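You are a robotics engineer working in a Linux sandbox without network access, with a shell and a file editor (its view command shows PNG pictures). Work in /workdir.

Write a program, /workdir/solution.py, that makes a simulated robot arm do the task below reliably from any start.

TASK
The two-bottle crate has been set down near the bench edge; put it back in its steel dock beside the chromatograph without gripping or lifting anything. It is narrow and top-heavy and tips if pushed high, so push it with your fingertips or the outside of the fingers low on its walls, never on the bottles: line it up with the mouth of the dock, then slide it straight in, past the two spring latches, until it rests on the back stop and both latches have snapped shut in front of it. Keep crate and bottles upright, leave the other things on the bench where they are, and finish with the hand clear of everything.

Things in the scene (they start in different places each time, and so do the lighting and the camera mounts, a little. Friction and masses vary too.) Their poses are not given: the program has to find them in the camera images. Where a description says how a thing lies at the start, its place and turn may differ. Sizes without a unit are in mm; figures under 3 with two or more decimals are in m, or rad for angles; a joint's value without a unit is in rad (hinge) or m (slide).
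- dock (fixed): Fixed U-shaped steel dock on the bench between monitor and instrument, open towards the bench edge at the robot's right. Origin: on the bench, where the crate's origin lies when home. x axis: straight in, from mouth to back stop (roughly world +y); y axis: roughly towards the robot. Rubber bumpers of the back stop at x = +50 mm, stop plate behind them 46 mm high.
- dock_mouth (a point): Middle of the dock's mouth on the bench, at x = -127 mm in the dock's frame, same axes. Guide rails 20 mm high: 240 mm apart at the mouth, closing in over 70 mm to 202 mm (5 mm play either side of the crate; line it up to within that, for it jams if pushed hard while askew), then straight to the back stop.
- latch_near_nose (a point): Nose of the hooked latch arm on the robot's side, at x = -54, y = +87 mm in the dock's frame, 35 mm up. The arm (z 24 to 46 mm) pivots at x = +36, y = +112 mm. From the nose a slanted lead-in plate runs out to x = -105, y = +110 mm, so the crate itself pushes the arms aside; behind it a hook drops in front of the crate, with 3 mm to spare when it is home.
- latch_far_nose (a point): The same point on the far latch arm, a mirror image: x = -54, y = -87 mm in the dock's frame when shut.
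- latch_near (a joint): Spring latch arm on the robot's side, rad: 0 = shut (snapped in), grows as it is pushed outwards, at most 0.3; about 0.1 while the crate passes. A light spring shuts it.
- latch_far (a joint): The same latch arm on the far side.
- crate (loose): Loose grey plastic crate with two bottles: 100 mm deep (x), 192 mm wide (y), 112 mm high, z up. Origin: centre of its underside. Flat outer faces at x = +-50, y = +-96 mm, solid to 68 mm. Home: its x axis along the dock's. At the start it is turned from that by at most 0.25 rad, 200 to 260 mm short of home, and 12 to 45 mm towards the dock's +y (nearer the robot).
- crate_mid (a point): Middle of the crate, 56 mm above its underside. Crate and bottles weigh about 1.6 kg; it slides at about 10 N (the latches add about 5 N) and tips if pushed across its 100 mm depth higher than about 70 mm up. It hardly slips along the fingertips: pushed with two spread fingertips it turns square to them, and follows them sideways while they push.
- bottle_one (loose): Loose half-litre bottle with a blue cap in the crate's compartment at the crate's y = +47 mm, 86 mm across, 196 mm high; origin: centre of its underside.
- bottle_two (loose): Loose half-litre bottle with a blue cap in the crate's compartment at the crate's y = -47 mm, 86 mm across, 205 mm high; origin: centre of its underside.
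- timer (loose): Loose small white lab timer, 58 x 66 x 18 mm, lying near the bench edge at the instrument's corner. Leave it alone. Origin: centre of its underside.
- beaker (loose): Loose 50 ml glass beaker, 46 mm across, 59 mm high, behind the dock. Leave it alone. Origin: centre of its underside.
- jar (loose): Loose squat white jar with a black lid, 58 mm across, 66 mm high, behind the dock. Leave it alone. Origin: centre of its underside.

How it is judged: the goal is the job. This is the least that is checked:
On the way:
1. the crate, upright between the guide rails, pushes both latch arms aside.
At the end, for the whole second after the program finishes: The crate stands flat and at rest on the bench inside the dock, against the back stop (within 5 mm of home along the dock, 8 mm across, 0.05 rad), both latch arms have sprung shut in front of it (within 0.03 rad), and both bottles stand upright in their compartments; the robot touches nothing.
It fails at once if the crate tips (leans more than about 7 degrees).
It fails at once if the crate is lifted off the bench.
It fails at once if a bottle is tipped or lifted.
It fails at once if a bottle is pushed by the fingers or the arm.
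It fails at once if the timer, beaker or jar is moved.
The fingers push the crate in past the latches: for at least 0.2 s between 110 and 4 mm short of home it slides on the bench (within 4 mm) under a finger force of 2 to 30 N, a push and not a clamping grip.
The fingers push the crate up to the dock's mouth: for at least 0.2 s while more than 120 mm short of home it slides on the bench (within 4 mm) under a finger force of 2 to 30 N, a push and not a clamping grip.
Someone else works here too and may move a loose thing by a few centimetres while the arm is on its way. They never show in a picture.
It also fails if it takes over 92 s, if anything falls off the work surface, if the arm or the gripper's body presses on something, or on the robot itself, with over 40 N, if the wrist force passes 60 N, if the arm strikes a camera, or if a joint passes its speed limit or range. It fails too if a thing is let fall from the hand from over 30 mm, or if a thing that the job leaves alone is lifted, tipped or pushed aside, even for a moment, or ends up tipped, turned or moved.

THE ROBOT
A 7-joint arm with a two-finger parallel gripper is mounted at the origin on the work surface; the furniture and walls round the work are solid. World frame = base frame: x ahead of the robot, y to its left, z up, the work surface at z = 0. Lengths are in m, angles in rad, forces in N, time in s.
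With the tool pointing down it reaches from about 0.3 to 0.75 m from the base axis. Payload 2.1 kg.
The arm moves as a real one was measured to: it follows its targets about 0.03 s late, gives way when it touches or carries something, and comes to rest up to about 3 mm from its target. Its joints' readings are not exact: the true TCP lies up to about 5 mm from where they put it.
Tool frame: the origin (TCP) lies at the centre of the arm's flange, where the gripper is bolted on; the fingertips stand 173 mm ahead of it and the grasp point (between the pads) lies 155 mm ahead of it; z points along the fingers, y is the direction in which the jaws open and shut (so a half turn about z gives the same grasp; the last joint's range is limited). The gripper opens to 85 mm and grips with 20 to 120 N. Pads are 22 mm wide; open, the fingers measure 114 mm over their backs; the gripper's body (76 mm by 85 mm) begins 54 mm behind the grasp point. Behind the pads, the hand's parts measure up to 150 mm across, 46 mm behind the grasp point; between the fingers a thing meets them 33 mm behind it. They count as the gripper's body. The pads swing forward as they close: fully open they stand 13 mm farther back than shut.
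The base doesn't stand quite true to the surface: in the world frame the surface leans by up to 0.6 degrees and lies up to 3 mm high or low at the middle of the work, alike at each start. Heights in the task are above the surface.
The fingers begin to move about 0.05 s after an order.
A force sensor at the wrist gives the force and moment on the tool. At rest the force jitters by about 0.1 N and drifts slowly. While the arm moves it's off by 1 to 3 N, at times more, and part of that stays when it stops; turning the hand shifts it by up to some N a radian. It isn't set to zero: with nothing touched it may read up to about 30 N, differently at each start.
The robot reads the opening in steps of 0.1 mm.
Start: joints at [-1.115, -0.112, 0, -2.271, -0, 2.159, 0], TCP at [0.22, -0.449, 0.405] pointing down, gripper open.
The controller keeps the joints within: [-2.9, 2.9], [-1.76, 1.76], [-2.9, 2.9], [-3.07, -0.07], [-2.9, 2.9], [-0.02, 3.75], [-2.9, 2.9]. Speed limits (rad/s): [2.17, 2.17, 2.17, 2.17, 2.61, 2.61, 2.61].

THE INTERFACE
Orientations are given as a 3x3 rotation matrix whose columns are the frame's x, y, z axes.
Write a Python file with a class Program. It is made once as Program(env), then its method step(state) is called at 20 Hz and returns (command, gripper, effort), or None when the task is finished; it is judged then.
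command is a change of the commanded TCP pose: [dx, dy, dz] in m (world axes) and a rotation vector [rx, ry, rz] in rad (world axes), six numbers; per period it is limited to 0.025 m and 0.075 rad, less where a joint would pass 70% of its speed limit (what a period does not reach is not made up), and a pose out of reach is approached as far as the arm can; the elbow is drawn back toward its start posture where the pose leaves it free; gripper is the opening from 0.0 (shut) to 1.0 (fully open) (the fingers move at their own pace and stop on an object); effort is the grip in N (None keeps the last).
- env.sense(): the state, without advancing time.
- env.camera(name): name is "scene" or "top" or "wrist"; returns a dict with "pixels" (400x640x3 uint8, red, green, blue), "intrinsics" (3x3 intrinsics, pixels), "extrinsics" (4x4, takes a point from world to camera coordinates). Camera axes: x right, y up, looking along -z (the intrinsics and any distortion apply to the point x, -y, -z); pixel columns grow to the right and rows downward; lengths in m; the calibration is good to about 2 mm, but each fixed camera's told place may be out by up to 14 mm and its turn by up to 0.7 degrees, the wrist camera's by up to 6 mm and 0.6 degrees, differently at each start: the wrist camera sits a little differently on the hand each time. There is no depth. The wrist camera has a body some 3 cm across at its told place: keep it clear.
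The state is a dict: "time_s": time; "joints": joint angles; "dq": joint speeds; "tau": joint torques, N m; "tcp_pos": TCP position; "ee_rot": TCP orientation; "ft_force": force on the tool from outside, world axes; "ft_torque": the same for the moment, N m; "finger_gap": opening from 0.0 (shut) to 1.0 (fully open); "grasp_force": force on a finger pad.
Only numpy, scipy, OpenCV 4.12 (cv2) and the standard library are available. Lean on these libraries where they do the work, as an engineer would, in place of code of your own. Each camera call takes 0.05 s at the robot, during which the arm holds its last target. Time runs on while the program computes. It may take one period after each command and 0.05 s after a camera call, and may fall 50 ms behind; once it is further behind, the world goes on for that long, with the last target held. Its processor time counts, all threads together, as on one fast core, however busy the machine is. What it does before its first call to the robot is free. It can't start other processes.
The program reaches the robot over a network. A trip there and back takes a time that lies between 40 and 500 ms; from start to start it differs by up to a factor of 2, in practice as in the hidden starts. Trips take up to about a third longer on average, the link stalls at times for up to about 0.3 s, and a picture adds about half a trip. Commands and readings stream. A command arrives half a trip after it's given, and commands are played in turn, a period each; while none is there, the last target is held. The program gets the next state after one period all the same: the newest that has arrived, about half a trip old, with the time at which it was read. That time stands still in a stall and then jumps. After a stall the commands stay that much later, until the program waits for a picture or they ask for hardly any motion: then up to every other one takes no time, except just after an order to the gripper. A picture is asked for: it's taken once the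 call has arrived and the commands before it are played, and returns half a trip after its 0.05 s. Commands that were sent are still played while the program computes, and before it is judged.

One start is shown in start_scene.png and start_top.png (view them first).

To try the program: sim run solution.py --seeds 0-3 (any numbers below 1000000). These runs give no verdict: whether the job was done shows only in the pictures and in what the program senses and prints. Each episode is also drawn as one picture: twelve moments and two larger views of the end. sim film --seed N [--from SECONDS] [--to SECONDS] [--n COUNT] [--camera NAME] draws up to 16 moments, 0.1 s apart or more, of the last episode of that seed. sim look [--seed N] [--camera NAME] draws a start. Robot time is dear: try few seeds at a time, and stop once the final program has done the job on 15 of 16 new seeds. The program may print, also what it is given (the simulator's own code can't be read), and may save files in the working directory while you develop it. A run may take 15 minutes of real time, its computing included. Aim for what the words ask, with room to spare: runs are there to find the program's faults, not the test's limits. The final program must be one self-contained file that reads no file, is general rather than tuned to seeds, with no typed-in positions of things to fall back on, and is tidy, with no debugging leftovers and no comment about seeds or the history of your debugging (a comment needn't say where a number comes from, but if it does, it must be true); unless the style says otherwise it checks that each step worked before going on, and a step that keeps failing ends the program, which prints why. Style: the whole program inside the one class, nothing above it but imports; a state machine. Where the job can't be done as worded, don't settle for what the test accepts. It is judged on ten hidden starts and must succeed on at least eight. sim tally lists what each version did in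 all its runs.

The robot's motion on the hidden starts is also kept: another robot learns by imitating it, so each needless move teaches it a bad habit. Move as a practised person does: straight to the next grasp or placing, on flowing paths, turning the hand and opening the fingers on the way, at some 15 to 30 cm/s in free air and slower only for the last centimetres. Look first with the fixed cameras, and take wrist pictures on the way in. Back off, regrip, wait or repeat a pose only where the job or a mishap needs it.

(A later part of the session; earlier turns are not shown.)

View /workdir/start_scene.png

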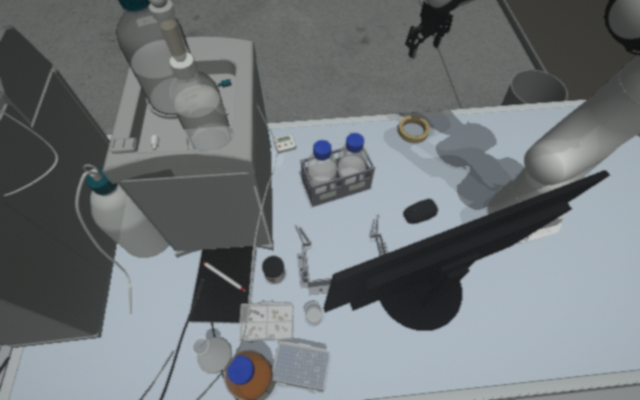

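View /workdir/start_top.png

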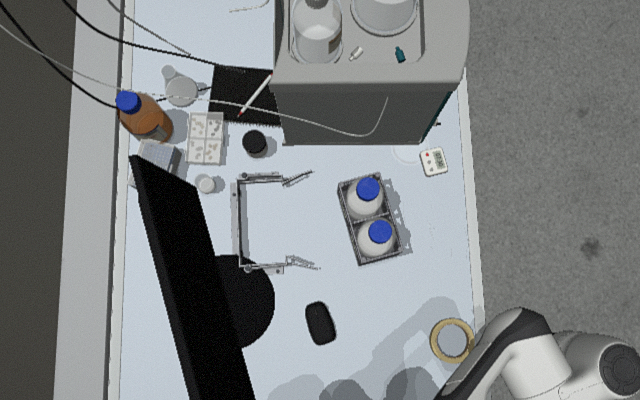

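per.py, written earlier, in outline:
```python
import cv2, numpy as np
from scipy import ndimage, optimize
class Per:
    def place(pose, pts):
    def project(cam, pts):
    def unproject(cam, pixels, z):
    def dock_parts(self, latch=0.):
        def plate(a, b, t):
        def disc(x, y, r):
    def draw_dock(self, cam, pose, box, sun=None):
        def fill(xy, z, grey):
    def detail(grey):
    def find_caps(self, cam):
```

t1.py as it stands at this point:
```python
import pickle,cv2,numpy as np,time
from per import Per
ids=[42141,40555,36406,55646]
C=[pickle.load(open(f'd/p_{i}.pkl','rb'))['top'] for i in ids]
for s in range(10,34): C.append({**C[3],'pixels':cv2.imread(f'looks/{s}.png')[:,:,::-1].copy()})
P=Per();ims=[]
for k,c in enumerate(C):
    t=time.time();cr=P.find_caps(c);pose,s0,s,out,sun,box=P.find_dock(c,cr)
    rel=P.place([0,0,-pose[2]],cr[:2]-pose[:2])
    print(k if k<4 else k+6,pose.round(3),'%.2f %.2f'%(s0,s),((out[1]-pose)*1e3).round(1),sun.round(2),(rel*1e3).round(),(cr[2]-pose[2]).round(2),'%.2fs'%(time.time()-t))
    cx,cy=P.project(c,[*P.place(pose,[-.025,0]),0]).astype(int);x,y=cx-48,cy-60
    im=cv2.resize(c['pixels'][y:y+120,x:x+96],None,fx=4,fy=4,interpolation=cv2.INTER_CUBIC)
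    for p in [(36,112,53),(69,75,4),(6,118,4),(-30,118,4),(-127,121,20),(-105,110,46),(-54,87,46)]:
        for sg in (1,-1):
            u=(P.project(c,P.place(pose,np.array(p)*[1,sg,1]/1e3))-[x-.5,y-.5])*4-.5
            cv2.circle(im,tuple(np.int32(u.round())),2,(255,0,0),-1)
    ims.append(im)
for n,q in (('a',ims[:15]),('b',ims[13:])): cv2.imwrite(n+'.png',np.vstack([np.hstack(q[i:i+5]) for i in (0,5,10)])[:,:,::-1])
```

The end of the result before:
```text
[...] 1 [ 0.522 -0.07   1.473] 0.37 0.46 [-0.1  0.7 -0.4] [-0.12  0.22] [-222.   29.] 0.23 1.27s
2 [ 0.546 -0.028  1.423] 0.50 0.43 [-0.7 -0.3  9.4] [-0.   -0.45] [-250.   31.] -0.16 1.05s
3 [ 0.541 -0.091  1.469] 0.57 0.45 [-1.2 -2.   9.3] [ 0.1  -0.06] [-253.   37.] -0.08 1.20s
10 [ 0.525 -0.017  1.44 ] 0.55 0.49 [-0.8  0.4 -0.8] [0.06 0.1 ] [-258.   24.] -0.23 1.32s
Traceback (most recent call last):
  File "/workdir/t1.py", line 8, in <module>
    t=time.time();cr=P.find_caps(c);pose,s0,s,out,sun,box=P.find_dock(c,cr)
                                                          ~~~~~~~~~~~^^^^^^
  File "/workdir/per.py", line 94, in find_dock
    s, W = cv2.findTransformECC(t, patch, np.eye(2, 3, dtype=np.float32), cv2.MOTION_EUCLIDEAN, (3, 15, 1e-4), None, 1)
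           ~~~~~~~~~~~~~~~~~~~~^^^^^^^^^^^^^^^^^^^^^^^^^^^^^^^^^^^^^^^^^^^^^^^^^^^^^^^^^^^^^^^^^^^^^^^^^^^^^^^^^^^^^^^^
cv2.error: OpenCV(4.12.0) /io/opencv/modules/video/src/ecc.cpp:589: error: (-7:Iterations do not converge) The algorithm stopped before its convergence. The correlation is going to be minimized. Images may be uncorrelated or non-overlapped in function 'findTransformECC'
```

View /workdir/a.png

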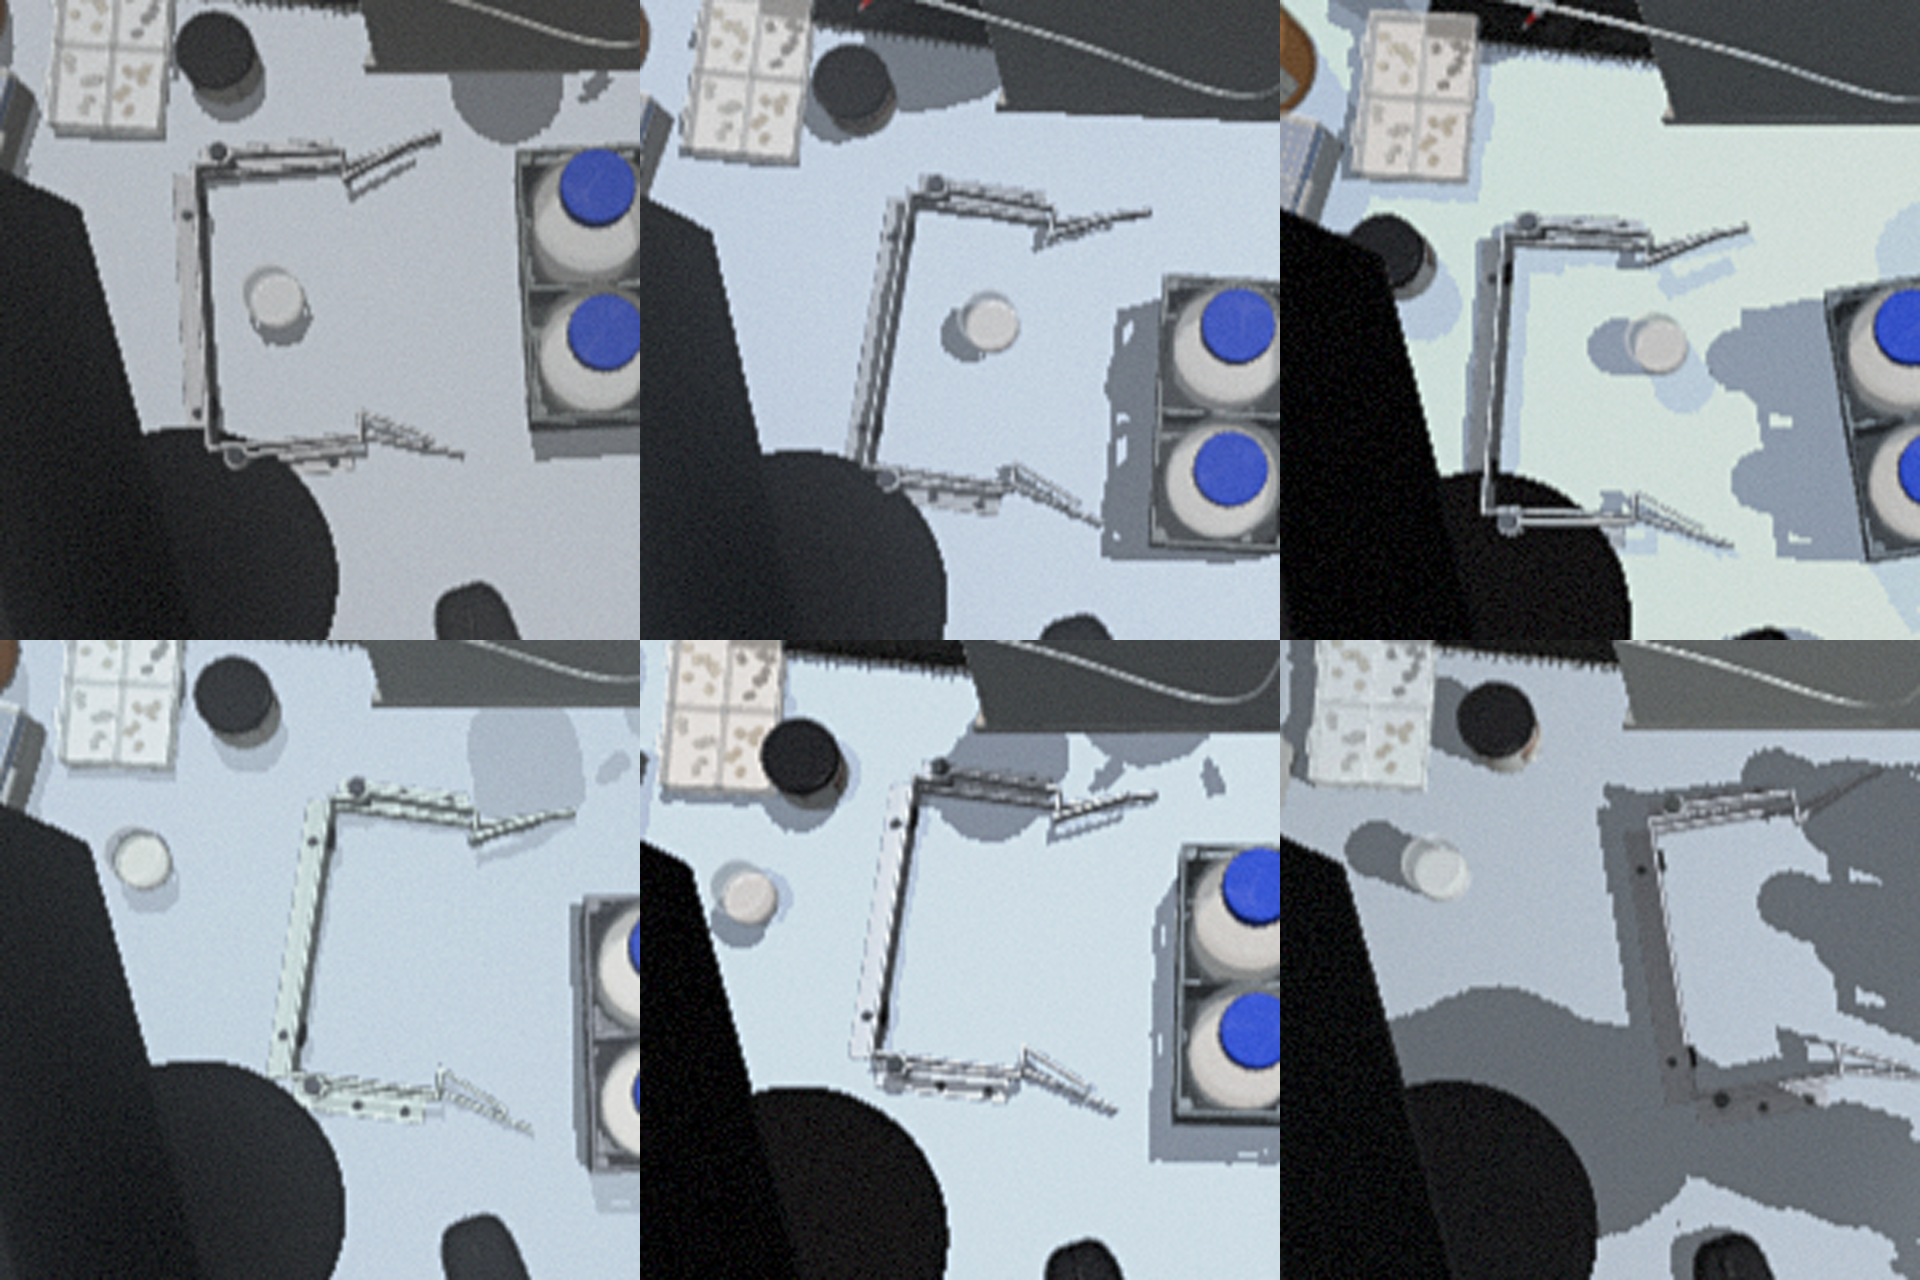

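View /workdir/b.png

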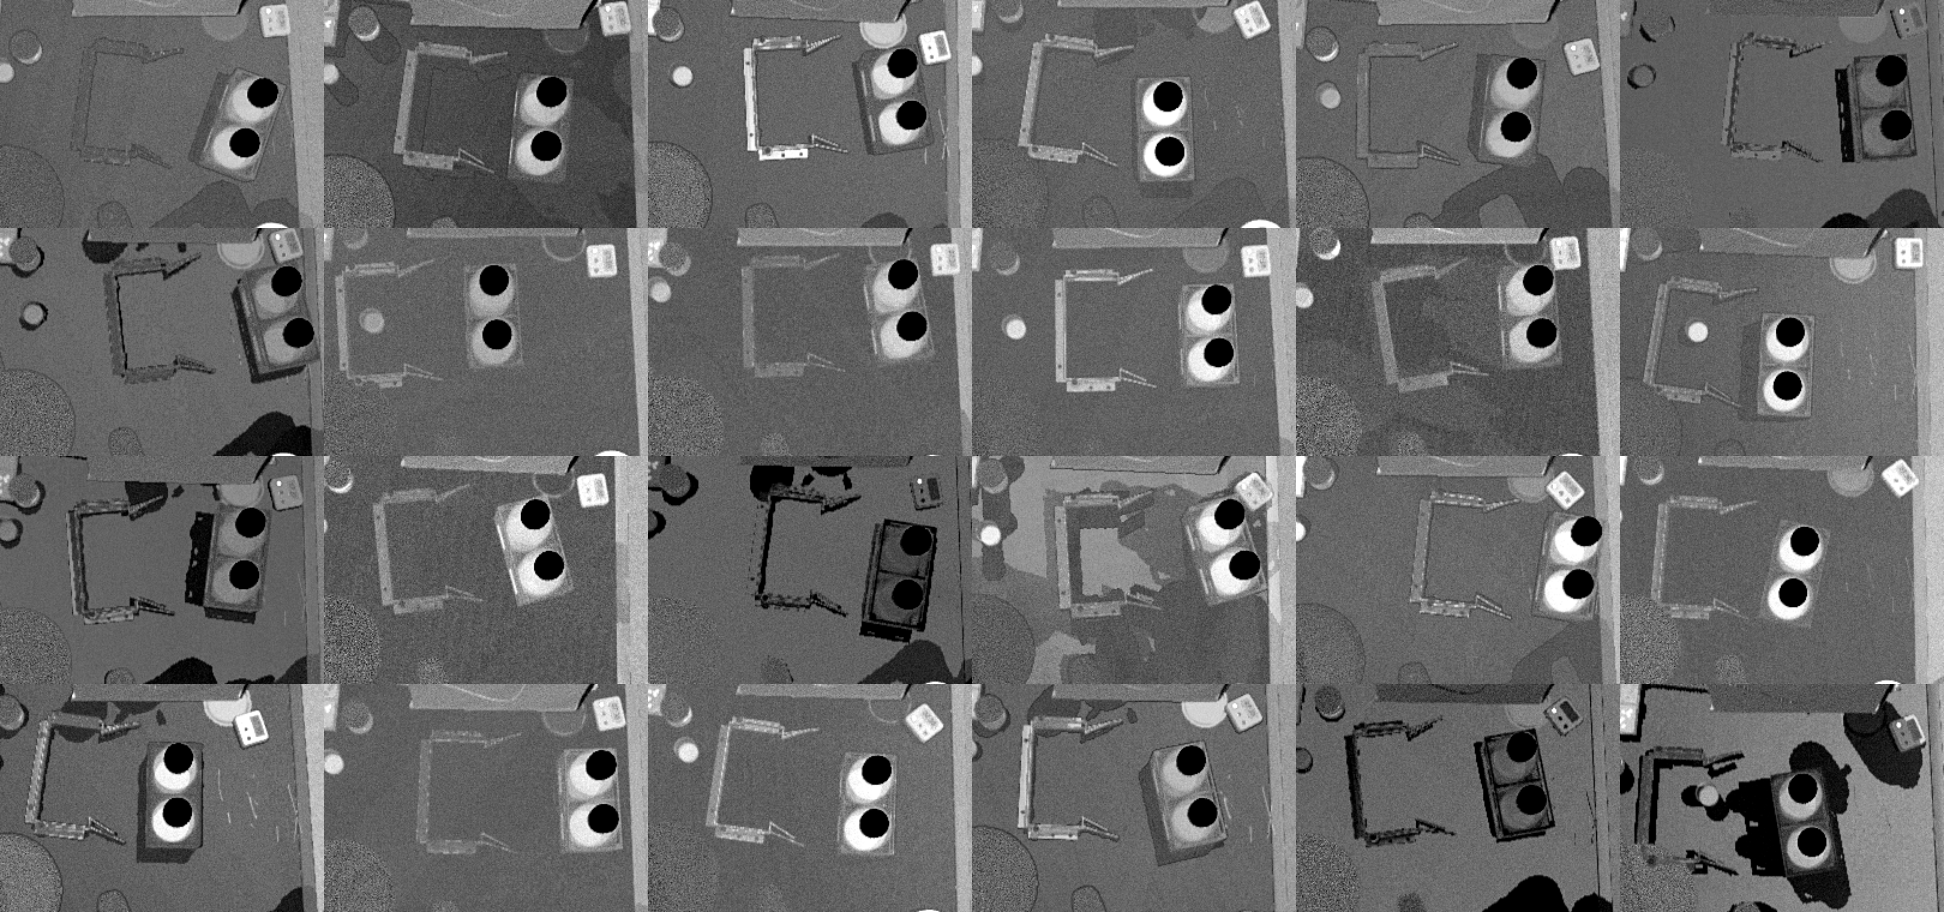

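```bash
cd /workdir; cat > per2.py <<'E'
import cv2, numpy as np
from scipy import ndimage, optimize
from per import Per
class P2(Per):
    SPOTS=np.array([(36,112,53),(69,75,4),(6,118,4),(-30,118,4)])/1e3
    RIDGES=np.array([[(54.5,0,46),(54.5,104,46)],[(26,109,46),(-52,109,46)],[(-57,88.5,46),(-105,110,46)],[(-60,103,20),(-127,121,20)],[(-54,89,46),(-54,107,46)]])/1e3
    @staticmethod
    def sample(img, px):
        return ndimage.map_coordinates(img,[px[...,1],px[...,0]],order=1,mode='nearest')
    def dock_cues(self,cam,yaw):
        g=np.log(cv2.cvtColor(cam['pixels'],cv2.COLOR_RGB2GRAY).astype(np.float32)+30)
        def hess(s):
            return [s*s*ndimage.gaussian_filter(g,s,order=o) for o in((0,2),(1,1),(2,0))]
        def spot(s,cap):
            xx,xy,yy=hess(s)
            return np.tanh(np.maximum((xx+yy)/2-1.3*np.hypot((xx-yy)/2,xy),0)/cap)
        pin,screw=spot(1.7,.08),spot(1.1,.08)
        H=[cv2.Sobel(cv2.GaussianBlur(g,(0,0),.6),cv2.CV_32F,*o,ksize=1) for o in((2,0),(0,2))]
        cues=[]
        for sg in (1,-1):
            m=np.array([1,sg,1])
            cues.append((pin,self.SPOTS[:1]*m,1.5))
            cues.append((screw,self.SPOTS[1:]*m,1.))
        R=[np.tanh(-h/.2) for h in H]
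        for sg in (1,-1):
            for a,b in self.RIDGES*[1,sg,1]:
                n=int(np.linalg.norm(a-b)/.008)+1
                cues.append((R[0] if abs(a[0]-b[0])<.01 else R[1],np.linspace(a,b,n),.12))
        return cues
    def find_dock(self,cam,crate):
        cues=self.dock_cues(cam,crate[2])
        r=26
        wide={id(c[0]):cv2.dilate(c[0],np.ones((2,2))) for c in cues}
        found=[]
        for yaw in crate[2]+np.arange(-.33,.331,.012):
            pose=np.r_[self.place([*crate[:2],yaw],[.23,-.03]),yaw]
            votes=np.zeros((2*r+1,2*r+1),np.float32)
            for img,pts,w in cues:
                for u,v in np.int32(self.project(cam,self.place(pose,pts))+1.):
                    votes+=w*wide[id(img)][v-r:v+r+1,u-r:u+r+1]
            _,s,_,at=cv2.minMaxLoc(votes)
            found.append((s,*self.unproject(cam,self.project(cam,[*pose[:2],.03])+at-r,.03),yaw))
        pose=np.array(max(found)[1:])
        def parts(p): return [w*self.sample(img,self.project(cam,self.place(p,pts))).sum() for img,pts,w in cues]
        fit=optimize.minimize(lambda p:-sum(parts(p)),pose,method='Nelder-Mead',options=dict(initial_simplex=pose+np.r_[np.zeros((1,3)),np.diag([.0015,.0015,.012])],xatol=2e-4,fatol=.02))
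        self.cues=cues
        return fit.x,max(found)[0],-fit.fun,[0,pose],np.array(parts(fit.x)),0
E
sed -i 's/from per import Per/from per2 import P2 as Per/; s/sun.round(2)/sun.round(1)/' t1.py; sed -i '1i import numpy;numpy.set_printoptions(linewidth=200,suppress=True)' t1.py; rm a.png b.png; python3 t1.py
```

View /workdir/a.png

View /workdir/b.png

```text
0 [0.531 0.071 1.593] 12.05 7.63 [-0.9  0.   0.7] [ 0.   1.3  1.3  0.8  1.5  0.  -0.1  0.   0.   1.5  0.6  0.3  0.4  0.1] [-244.   24.] -0.14 0.44s
1 [ 0.521 -0.07   1.481] 12.00 7.01 [ 0.   0.5 -8.7] [ 1.3  1.7  1.3  0.6  0.3  0.  -0.2  0.3  0.1  0.7  0.3  0.3  0.3 -0. ] [-222.   30.] 0.23 0.34s
2 [ 0.545 -0.028  1.437] 11.99 6.42 [-1.2  1.1 11. ] [ 0.7  0.7  1.3  0.8  1.1 -0.5  0.3 -0.1 -0.   1.1  0.5  0.3  0.3 -0.1] [-250.   34.] -0.18 0.40s
3 [ 0.54  -0.092  1.49 ] 12.62 7.30 [ 0.7 -1.4 -2.4] [ 1.4  1.7  1.3  0.7  0.3  0.1  0.1  0.3 -0.2  0.6  0.4  0.3  0.3 -0.1] [-251.   41.] -0.1 0.39s
10 [ 0.524 -0.017  1.447] 12.41 7.72 [ 0.6  0.5 -4.9] [ 1.1  1.8  1.4  0.7  0.9  0.  -0.2 -0.1  0.1  0.8  0.5  0.4  0.4  0. ] [-258.   25.] -0.24 0.42s
11 [ 0.512 -0.013  1.43 ] 10.95 4.43 [ 0.2 -1.   3.1] [ 0.4  1.7  0.   0.4  1.  -0.6  0.4 -0.2  0.   0.8  0.8 -0.2  0.  -0. ] [-210.   17.] 0.02 0.44s
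12 [ 0.533 -0.058  1.618] 14.08 9.79 [-1.7 -1.3  6. ] [1.4 2.2 1.4 1.7 0.6 0.1 0.  0.3 0.2 0.7 0.3 0.3 0.4 0.1] [-222.   25.] 0.1 0.42s
13 [0.534 0.033 1.427] 11.22 6.35 [-3.2 -0.1 -4.7] [ 1.1  0.3  1.3  0.9  1.  -0.2 -0.1 -0.   0.   0.9  0.4  0.4  0.4 -0.1] [-210.   47.] 0.16 0.35s
14 [0.519 0.017 1.573] 12.02 6.78 [-0.7 -1.8  6.3] [ 1.4  0.7  1.4  0.9  1.2 -0.2  0.  -0.2 -0.2  1.6 -0.1  0.4  0.1 -0.3] [-232.   19.] -0.13 0.37s
15 [ 0.537 -0.075  1.463] 10.24 5.51 [-2.1 -1.1  2.7] [ 0.7  0.   1.3  0.6  0.9 -0.4  0.2  0.2  0.   0.9  0.2  0.4  0.5 -0.1] [-234.    9.] 0.16 0.39s
16 [ 0.544 -0.08   1.673] 13.99 8.87 [  1.   -0.6 -12.8] [ 1.4  2.3  1.4  1.   0.5  0.1 -0.1  0.3  0.1  0.8  0.4  0.3  0.5 -0.1] [-259.   35.] 0.1 0.32s
17 [0.531 0.115 1.66 ] 9.55 4.13 [  0.6  -1.5 -25.6] [ 0.2  1.4  0.   0.   1.   0.1 -0.1  0.3  0.   0.8  0.2  0.4 -0.2  0. ] [-240.   14.] -0.04 0.40s
18 [ 0.553 -0.051  1.595] 13.27 8.25 [ 1.2 -0.5  6.3] [ 1.3  2.4  1.4  0.5  0.7  0.  -0.3 -0.1  0.2  1.1  0.3  0.4  0.5  0.1] [-231.   10.] 0.12 0.46s
19 [ 0.524 -0.029  1.578] 12.52 7.66 [0.7 0.4 5.8] [ 1.3  1.8  1.4  0.7  1.   0.1 -0.2 -0.1  0.1  0.3  0.4  0.4  0.4  0.1] [-227.   23.] 0.01 0.38s
20 [ 0.529 -0.028  1.726] 11.31 7.22 [-1.2 -0.  10.7] [ 1.4  1.8  1.3  0.9  0.7  0.3 -0.1 -0.1 -0.2  1.   0.4  0.1 -0.2 -0.1] [-226.   26.] -0.1 0.42s
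21 [0.505 0.08  1.419] 11.40 7.13 [ 0.7  0.2 -3.9] [ 0.   1.2  1.3  1.1  1.2  0.5 -0.2  0.1  0.1  1.1  0.   0.5  0.3  0. ] [-205.   29.] 0.09 0.40s
22 [0.518 0.    1.648] 13.43 9.00 [  1.6   0.6 -11.9] [ 1.4  2.6  1.4  0.7  1.  -0.1 -0.2 -0.3  0.1  1.   0.6  0.5  0.3  0. ] [-259.   26.] -0.22 0.37s
23 [0.541 0.032 1.676] 12.24 7.59 [-0.8 -1.1 -2.9] [ 1.1  1.8  0.3  0.9  0.8  0.6 -0.1  0.1  0.1  1.   0.2  0.4  0.3 -0. ] [-238.   37.] 0.14 0.46s
24 [ 0.545 -0.072  1.444] 12.85 5.87 [-1.  -1.2 -0.6] [ 1.3  1.4  1.3  0.4  0.6 -0.5  0.1  0.3 -0.2  0.9 -0.5  0.6  0.3 -0.1] [-222.   39.] -0.05 0.33s
25 [ 0.53  -0.033  1.636] 11.42 7.33 [-0.8  0.9  0. ] [ 1.1  2.1  1.3  0.9  0.5  0.   0.  -0.  -0.   0.8  0.2  0.3  0.4 -0.1] [-259.   18.] 0.2 0.32s
26 [ 0.532 -0.102  1.471] 11.92 6.71 [-0.3  1.2 -1.5] [ 1.2  1.7  1.3  0.7  0.4  0.1  0.1 -0.2 -0.1  0.7  0.2  0.3  0.3 -0.1] [-230.   13.] -0.08 0.36s
27 [0.527 0.072 1.498] 13.75 8.97 [ 0.4 -0.6  0.2] [ 0.1  1.9  1.5  1.1  1.2  0.7 -0.2  0.2  0.1  1.2  0.3  0.4  0.5  0.1] [-211.   31.] -0.16 0.37s
28 [0.547 0.077 1.438] 12.97 7.51 [ 0.2 -0.3 -4.3] [ 1.3  1.5  1.1  1.   1.  -0.1 -0.2  0.3  0.   1.2 -0.4  0.6  0.3 -0.2] [-216.   20.] 0.1 0.40s
29 [ 0.511 -0.052  1.526] 10.94 6.07 [-0.3  0.7 -3. ] [ 1.4  1.5  1.4  0.9  0.1 -0.3 -0.1 -0.1  0.1  0.5  0.2  0.4  0.3 -0.3] [-263.   15.] 0.06 0.42s
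30 [0.537 0.009 1.429] 13.34 8.84 [ 0.9  0.7 -5.1] [ 1.2  2.2  1.5  0.8  1.   0.3 -0.2  0.   0.1  1.   0.2  0.3  0.4 -0. ] [-238.   27.] 0.07 0.43s
31 [0.543 0.042 1.532] 13.12 8.94 [ 0.3  1.  -6.3] [ 1.2  2.6  1.4  0.8  0.9 -0.4 -0.2  0.4 -0.1  1.   0.4  0.4  0.6  0. ] [-263.   38.] 0.24 0.32s
32 [0.531 0.033 1.68 ] 13.05 7.11 [0.1 1.  0.7] [ 1.1  1.6  1.3  1.   0.5 -0.  -0.1  0.3  0.   0.8  0.2  0.3  0.4 -0.2] [-259.   41.] 0.05 0.34s
33 [0.48  0.104 1.518] 10.71 5.96 [  1.5   1.1 -16.8] [ 0.   0.   1.3  0.9  1.1  0.3 -0.2  0.1  0.   1.2  0.4  0.3  0.4  0.1] [-257.   22.] 0.21 0.42s
```

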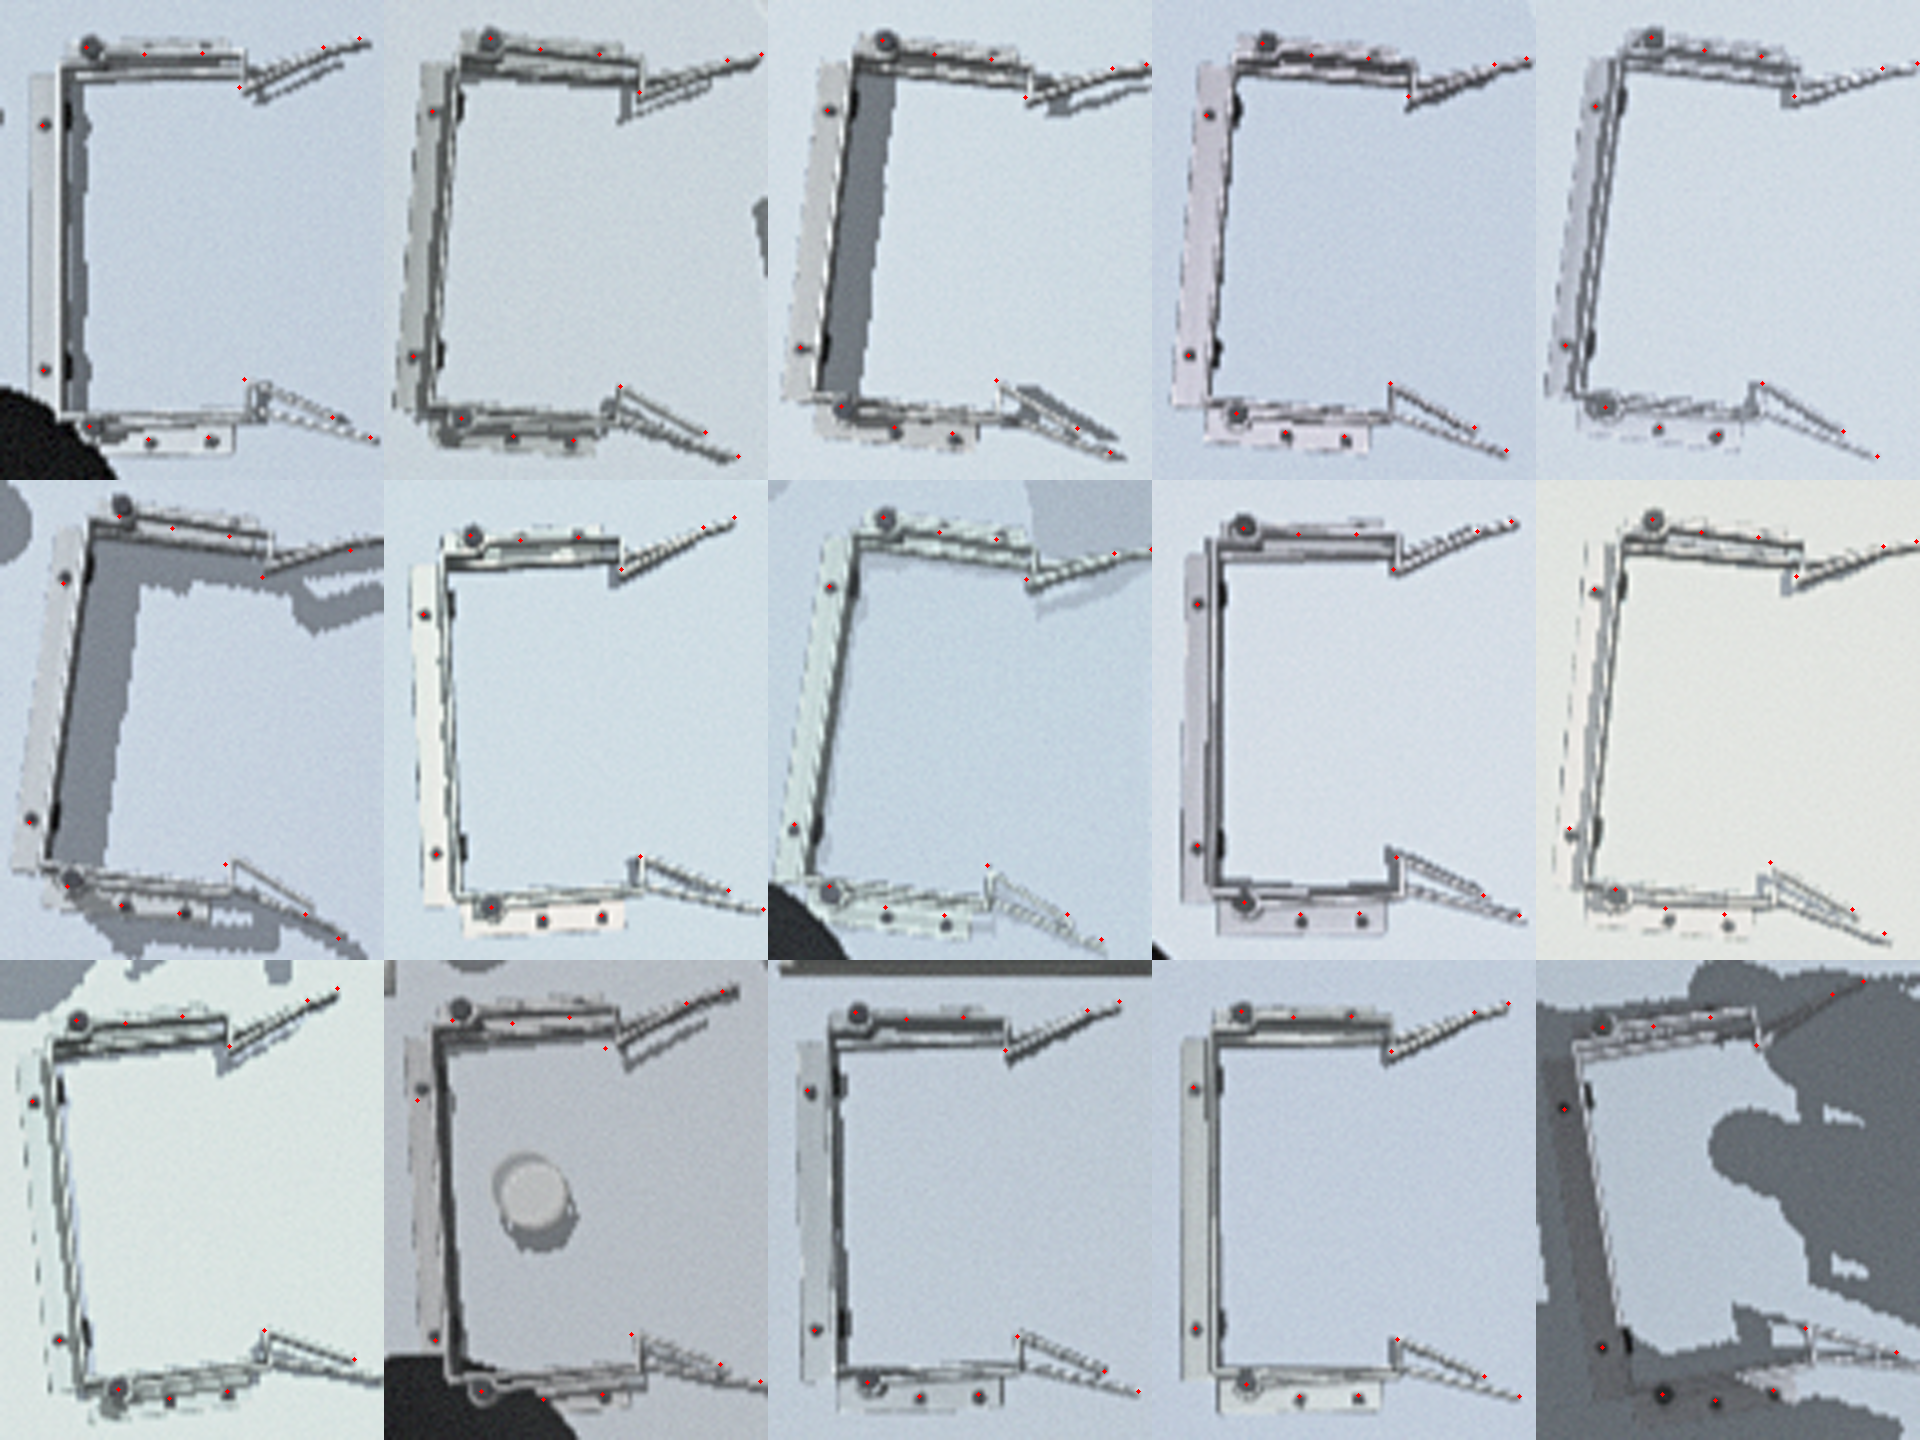

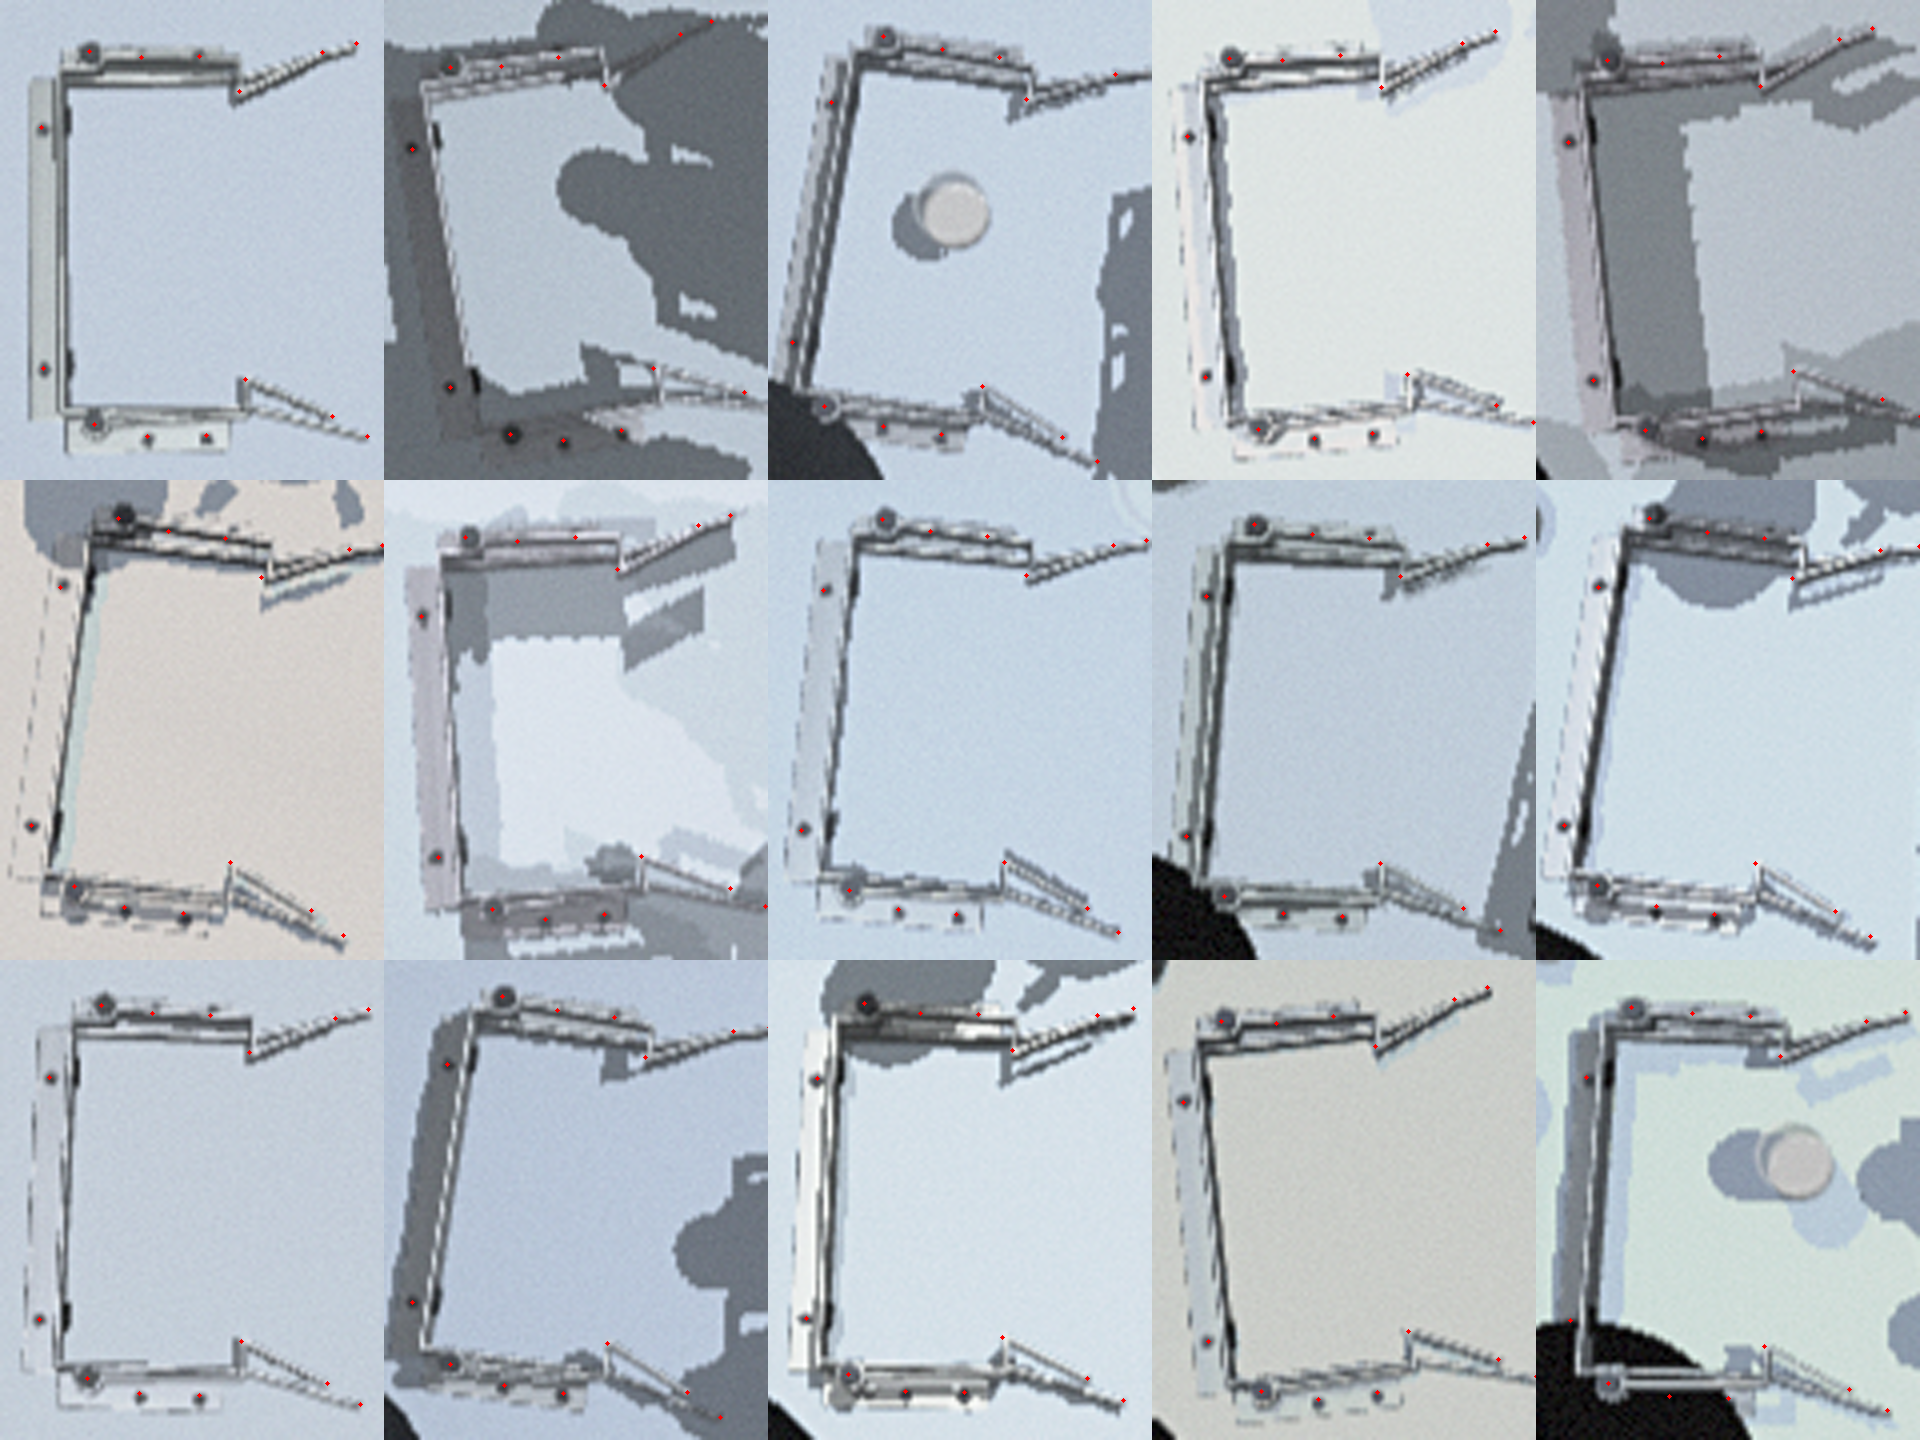

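```bash
cd /workdir; cat > t2.py <<'E'
import pickle,cv2,numpy as np,time
from scipy import optimize
from per2 import P2
np.set_printoptions(linewidth=200,suppress=True)
ids=[42141,40555,36406,55646]
C=[pickle.load(open(f'd/p_{i}.pkl','rb'))['top'] for i in ids]
for s in range(10,34): C.append({**C[3],'pixels':cv2.imread(f'looks/{s}.png')[:,:,::-1].copy()})
P=P2();D=[]
for c in C:
    pose=P.find_dock(c,P.find_caps(c))[0];cues=P.cues
    def sc(p): return sum(w*P.sample(img,P.project(c,P.place(p,pts)+[0,0,p[3]])).sum() for img,pts,w in cues)
    ray=(np.linalg.inv(c['extrinsics'])[:2,3]-pose[:2])/1.38
    best=None
    for z in (-.025,0,.025):
        p=np.r_[pose[:2]+ray*z,pose[2],z]
        f=optimize.minimize(lambda p:-sc(p),p,method='Nelder-Mead',options=dict(initial_simplex=p+np.r_[np.zeros((1,4)),np.diag([.0015,.0015,.012,.01])],xatol=2e-4,fatol=.01))
        if best is None or f.fun<best.fun: best=f
    D.append((c,best.x,cues));print(best.x.round(3),round(-best.fun,2))
g=np.mgrid[-4:4.1:.5,-4:4.1:.5].reshape(2,-1).T/1e3
for k,(img,pts,w) in enumerate(D[0][2]):
    for q in (pts[:,None] if w>.5 else [pts]):
        s=np.mean([P.sample(cu[k][0],P.project(c,P.place(p,q[None]+np.c_[g,0*g[:,0]][:,None])+[0,0,p[3]])).mean(1) for c,p,cu in D],0)
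        if w<.5:
            ax=0 if abs(q[0,0]-q[-1,0])<.01 else 1
            print(q[0]*1e3,q[-1]*1e3,s[np.abs(g[:,1-ax])<1e-6].round(1))
        else: print(q[0]*1e3,g[s.argmax()]*1e3,s.max().round(2))
X,Y=np.meshgrid(np.arange(-140,90,.33),np.arange(140,-140,-.33));out=[]
for z in (.004,.02,.046):
    out.append(np.mean([P.sample(c['pixels'][...,1].astype(float),P.project(c,P.place(p,np.dstack([X/1e3,Y/1e3,0*X+z+p[3]])))) for c,p,_ in D],0))
cv2.imwrite('a.png',np.clip((np.hstack(out)-70)*2,0,255))
E
python3 t2.py
```

View /workdir/a.png

```text
[0.528 0.069 1.59  0.016] 8.35
[ 0.52  -0.07   1.478  0.01 ] 7.27
[ 0.54  -0.03   1.439  0.027] 8.93
[ 0.538 -0.092  1.489  0.014] 8.24
[ 0.523 -0.018  1.445  0.005] 7.79
[ 0.511 -0.017  1.438  0.044] 7.31
[ 0.533 -0.058  1.618 -0.002] 9.81
[0.527 0.029 1.425 0.033] 9.37
[0.514 0.013 1.573 0.034] 9.77
[ 0.53  -0.077  1.469  0.039] 8.04
[ 0.544 -0.08   1.672  0.006] 9.0
[0.528 0.105 1.639 0.051] 8.61
[ 0.553 -0.051  1.593  0.003] 8.29
[ 0.522 -0.03   1.576  0.011] 7.95
[ 0.525 -0.03   1.726  0.029] 8.79
[0.504 0.078 1.414 0.013] 7.51
[ 0.518 -0.     1.648  0.005] 9.09
[0.539 0.03  1.674 0.014] 8.46
[ 0.541 -0.074  1.436  0.034] 9.68
[ 0.528 -0.034  1.631  0.017] 7.92
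[ 0.529 -0.102  1.464  0.021] 7.4
[0.526 0.071 1.497 0.008] 9.37
[0.544 0.073 1.438 0.024] 9.8
[ 0.508 -0.053  1.522  0.024] 8.21
[0.536 0.008 1.424 0.009] 9.53
[0.541 0.041 1.532 0.011] 9.5
[0.529 0.031 1.674 0.017] 8.52
[0.475 0.1   1.512 0.031] 7.5
[ 36. 112.  53.] [-1.  -1.5] 0.69
[69. 75.  4.] [-0.5  0. ] 0.84
[  6. 118.   4.] [0. 1.] 0.79
[-30. 118.   4.] [0. 1.] 0.84
[  36. -112.   53.] [-1.   0.5] 0.89
[ 69. -75.   4.] [-1.   1.5] 0.8
[   6. -118.    4.] [-1.   0.5] 0.12
[ -30. -118.    4.] [ 0.5 -3. ] 0.23
[54.5  0.  46. ] [ 54.5 104.   46. ] [-0.5 -0.6 -0.6 -0.6 -0.5 -0.3  0.   0.3  0.5  0.5  0.5  0.3  0.1 -0.  -0.1 -0.1 -0.1]
[ 26. 109.  46.] [-52. 109.  46.] [-0.3 -0.3 -0.2 -0.2 -0.1 -0.   0.1  0.1  0.1  0.1  0.  -0.  -0.1 -0.1 -0.1 -0.1 -0. ]
[-57.   88.5  46. ] [-105.  110.   46.] [ 0.1  0.1  0.1  0.1  0.1  0.  -0.  -0.1 -0.2 -0.3 -0.3 -0.3 -0.3 -0.2 -0.2 -0.1  0. ]
[-60. 103.  20.] [-127.  121.   20.] [ 0.1  0.1  0.1  0.1  0.1  0.1  0.1 -0.  -0.1 -0.2 -0.3 -0.3 -0.4 -0.4 -0.3 -0.3 -0.2]
[-54.  89.  46.] [-54. 107.  46.] [-0.1 -0.2 -0.2 -0.2 -0.2 -0.   0.1  0.2  0.3  0.2  0.1 -0.1 -0.2 -0.2 -0.2 -0.1 -0.1]
[54.5 -0.  46. ] [  54.5 -104.    46. ] [-0.6 -0.6 -0.6 -0.5 -0.3 -0.1  0.2  0.4  0.6  0.5  0.4  0.2  0.1 -0.  -0.1 -0.1 -0.1]
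[  26. -109.   46.] [ -52. -109.   46.] [ 0.   0.   0.1  0.2  0.3  0.4  0.4  0.4  0.4  0.4  0.3  0.1 -0.  -0.2 -0.4 -0.5 -0.6]
[-57.  -88.5  46. ] [-105. -110.   46.] [-0.1 -0.1 -0.1 -0.1 -0.1  0.   0.2  0.3  0.4  0.5  0.5  0.4  0.3  0.2 -0.  -0.2 -0.4]
[ -60. -103.   20.] [-127. -121.   20.] [ 0.2  0.2  0.2  0.2  0.2  0.3  0.3  0.3  0.4  0.3  0.3  0.2  0.1 -0.  -0.1 -0.2 -0.3]
[-54. -89.  46.] [ -54. -107.   46.] [ 0.   0.  -0.   0.   0.1  0.2  0.3  0.3  0.3  0.1 -0.  -0.1 -0.2 -0.3 -0.2 -0.2 -0.2]
[ WARN:0@45.656] global loadsave.cpp:1063 imwrite_ Unsupported depth image for selected encoder is fallbacked to CV_8U.
```

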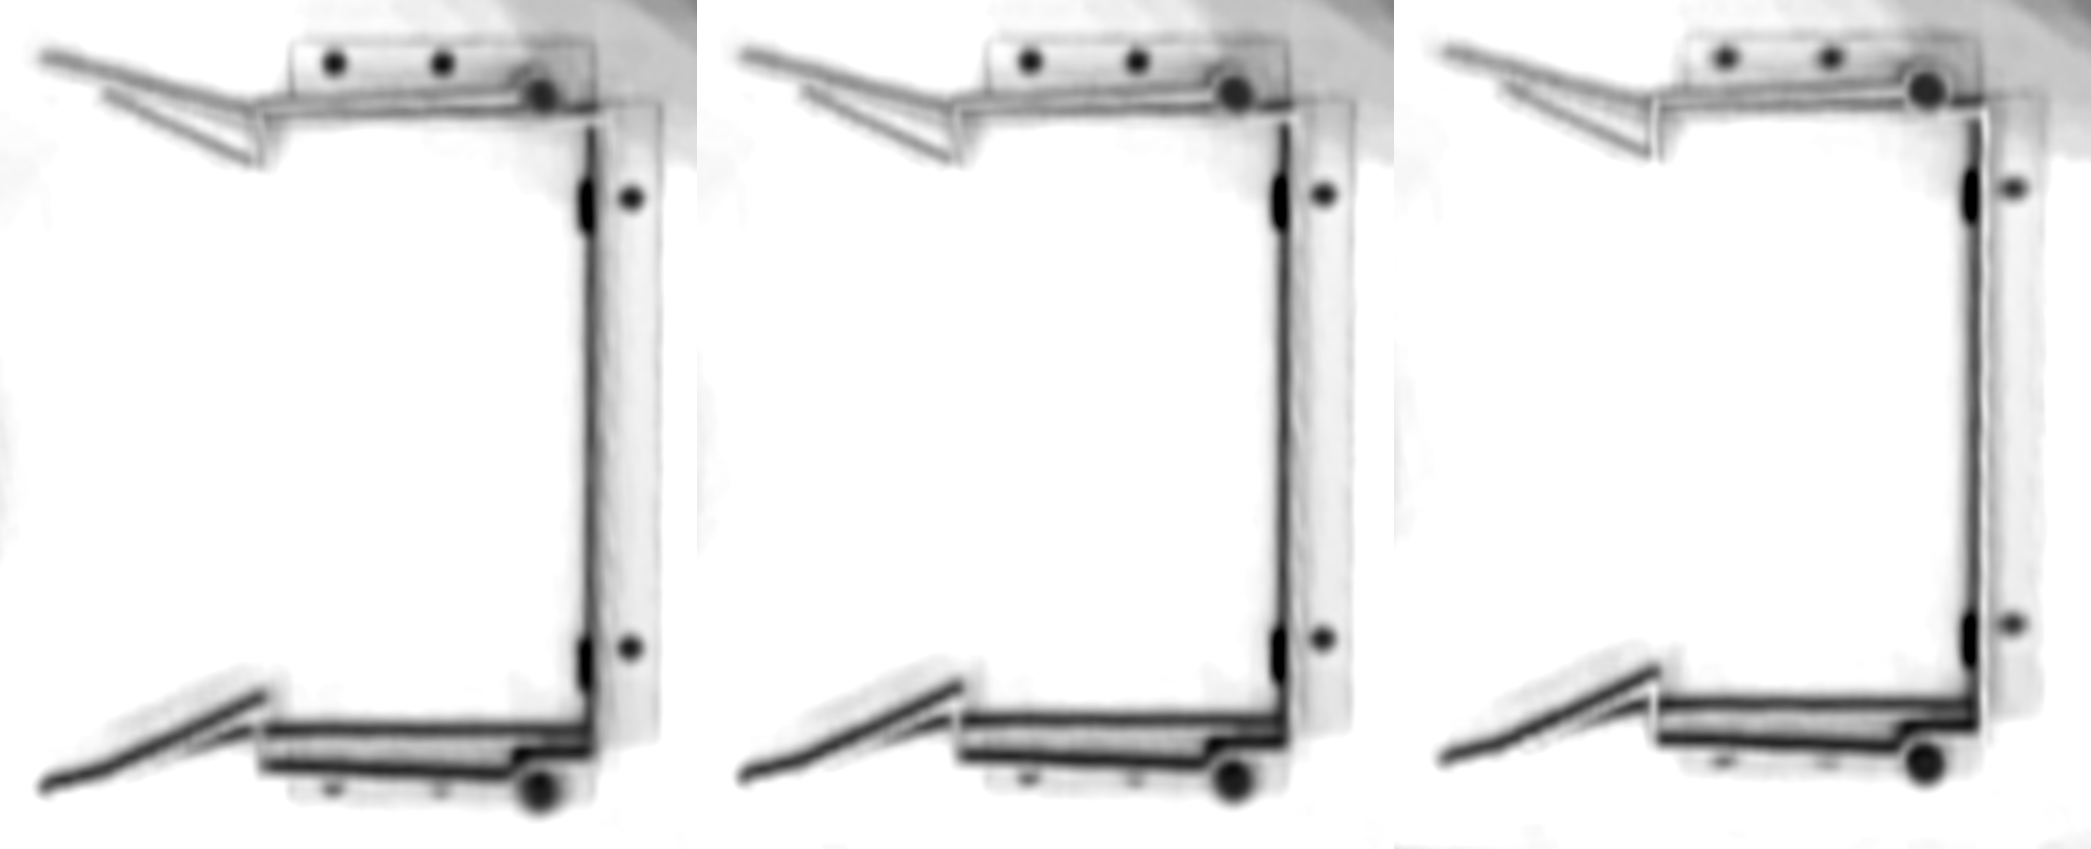

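```bash
cd /workdir; cat > plan0.py <<'E'
import numpy as np,time,sys
from scipy import optimize
def plan(start,mu=.8,emax=15,c2=90.**2,d=68,xe=-110):
    n=8
    X=np.linspace(start[0],xe,n+1)
    rail=np.array([(-127,120),(-127,123)]);
    def res(v,full=False):
        Y=np.r_[start[1],v[:n-1],0];T=np.r_[start[2],v[n-1:-1]/100,0];e=v[-1]
        m=(T[1:]+T[:-1])/2;dx,dy=np.diff(X),np.diff(Y)
        vx,vy=dx*np.cos(m)+dy*np.sin(m),dy*np.cos(m)-dx*np.sin(m)
        w=-(c2*np.diff(T)+d*vy)
        f=lambda a:np.interp(np.arange(1,2*n+1)/2,np.arange(n+1),a)
        x,y,t=f(X),f(Y),f(T);c,s=np.cos(t),np.sin(t)
        gaps=[]
        for sg in(1,-1):
            px,py=-127-x,sg*121-y
            gaps.append(np.maximum(abs(px*c+py*s)-50,abs(py*c-px*s)-96))
            cx,cy=x+50*c-sg*96*s,sg*(y+50*s)+96*c
            gaps.append(np.maximum(-127-cx,np.interp(cx,[-127,-57],[120,101])-cy))
        g=np.concatenate(gaps)
        hard=np.r_[np.maximum(abs(vy)-mu*vx,0),np.maximum(abs(w-e*vx)-44*vx,0)/70,np.maximum(4-g,0),max(abs(e)-emax,0)]
        if full: return hard.max(),e,g.min(),np.c_[X,Y,T]
        return np.r_[hard*5,.1*vy,.1*np.diff(T)*100,.01*e]
    v=np.r_[np.linspace(start[1],0,n+1)[1:-1],np.linspace(start[2],0,n+1)[1:-1]*100,0]
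    return res(optimize.least_squares(res,v,max_nfev=40).x,True)
r=np.random.default_rng(0);S=np.c_[r.uniform(-260,-200,150),r.uniform(12,45,150),r.uniform(-.25,.25,150)]
for mu,em,c in[(.7,15,90),(1,15,90),(.7,35,90),(1,35,90),(1.3,35,90),(1,15,60),(1,35,60)]:
    t=time.time();R=np.array([plan(s,mu,em,c*c)[0] for s in S]);print(mu,em,c,(R<.3).mean(),(R<1).mean(),(time.time()-t)/150)
    if mu==1 and c==90:print(S[R>1].round(2).tolist())
E
OMP_NUM_THREADS=1 python3 plan0.py
```

```text
0.7 15 90 0.9666666666666667 0.9733333333333334 0.08373247146606445
1 15 90 0.9933333333333333 1.0 0.07940391063690186
[]
0.7 35 90 0.9733333333333334 0.9733333333333334 0.07496391296386719
1 35 90 1.0 1.0 0.0713670301437378
[]
1.3 35 90 1.0 1.0 0.07916202068328858
1 15 60 1.0 1.0 0.08617056051890055
1 35 60 1.0 1.0 0.06722850799560547
```

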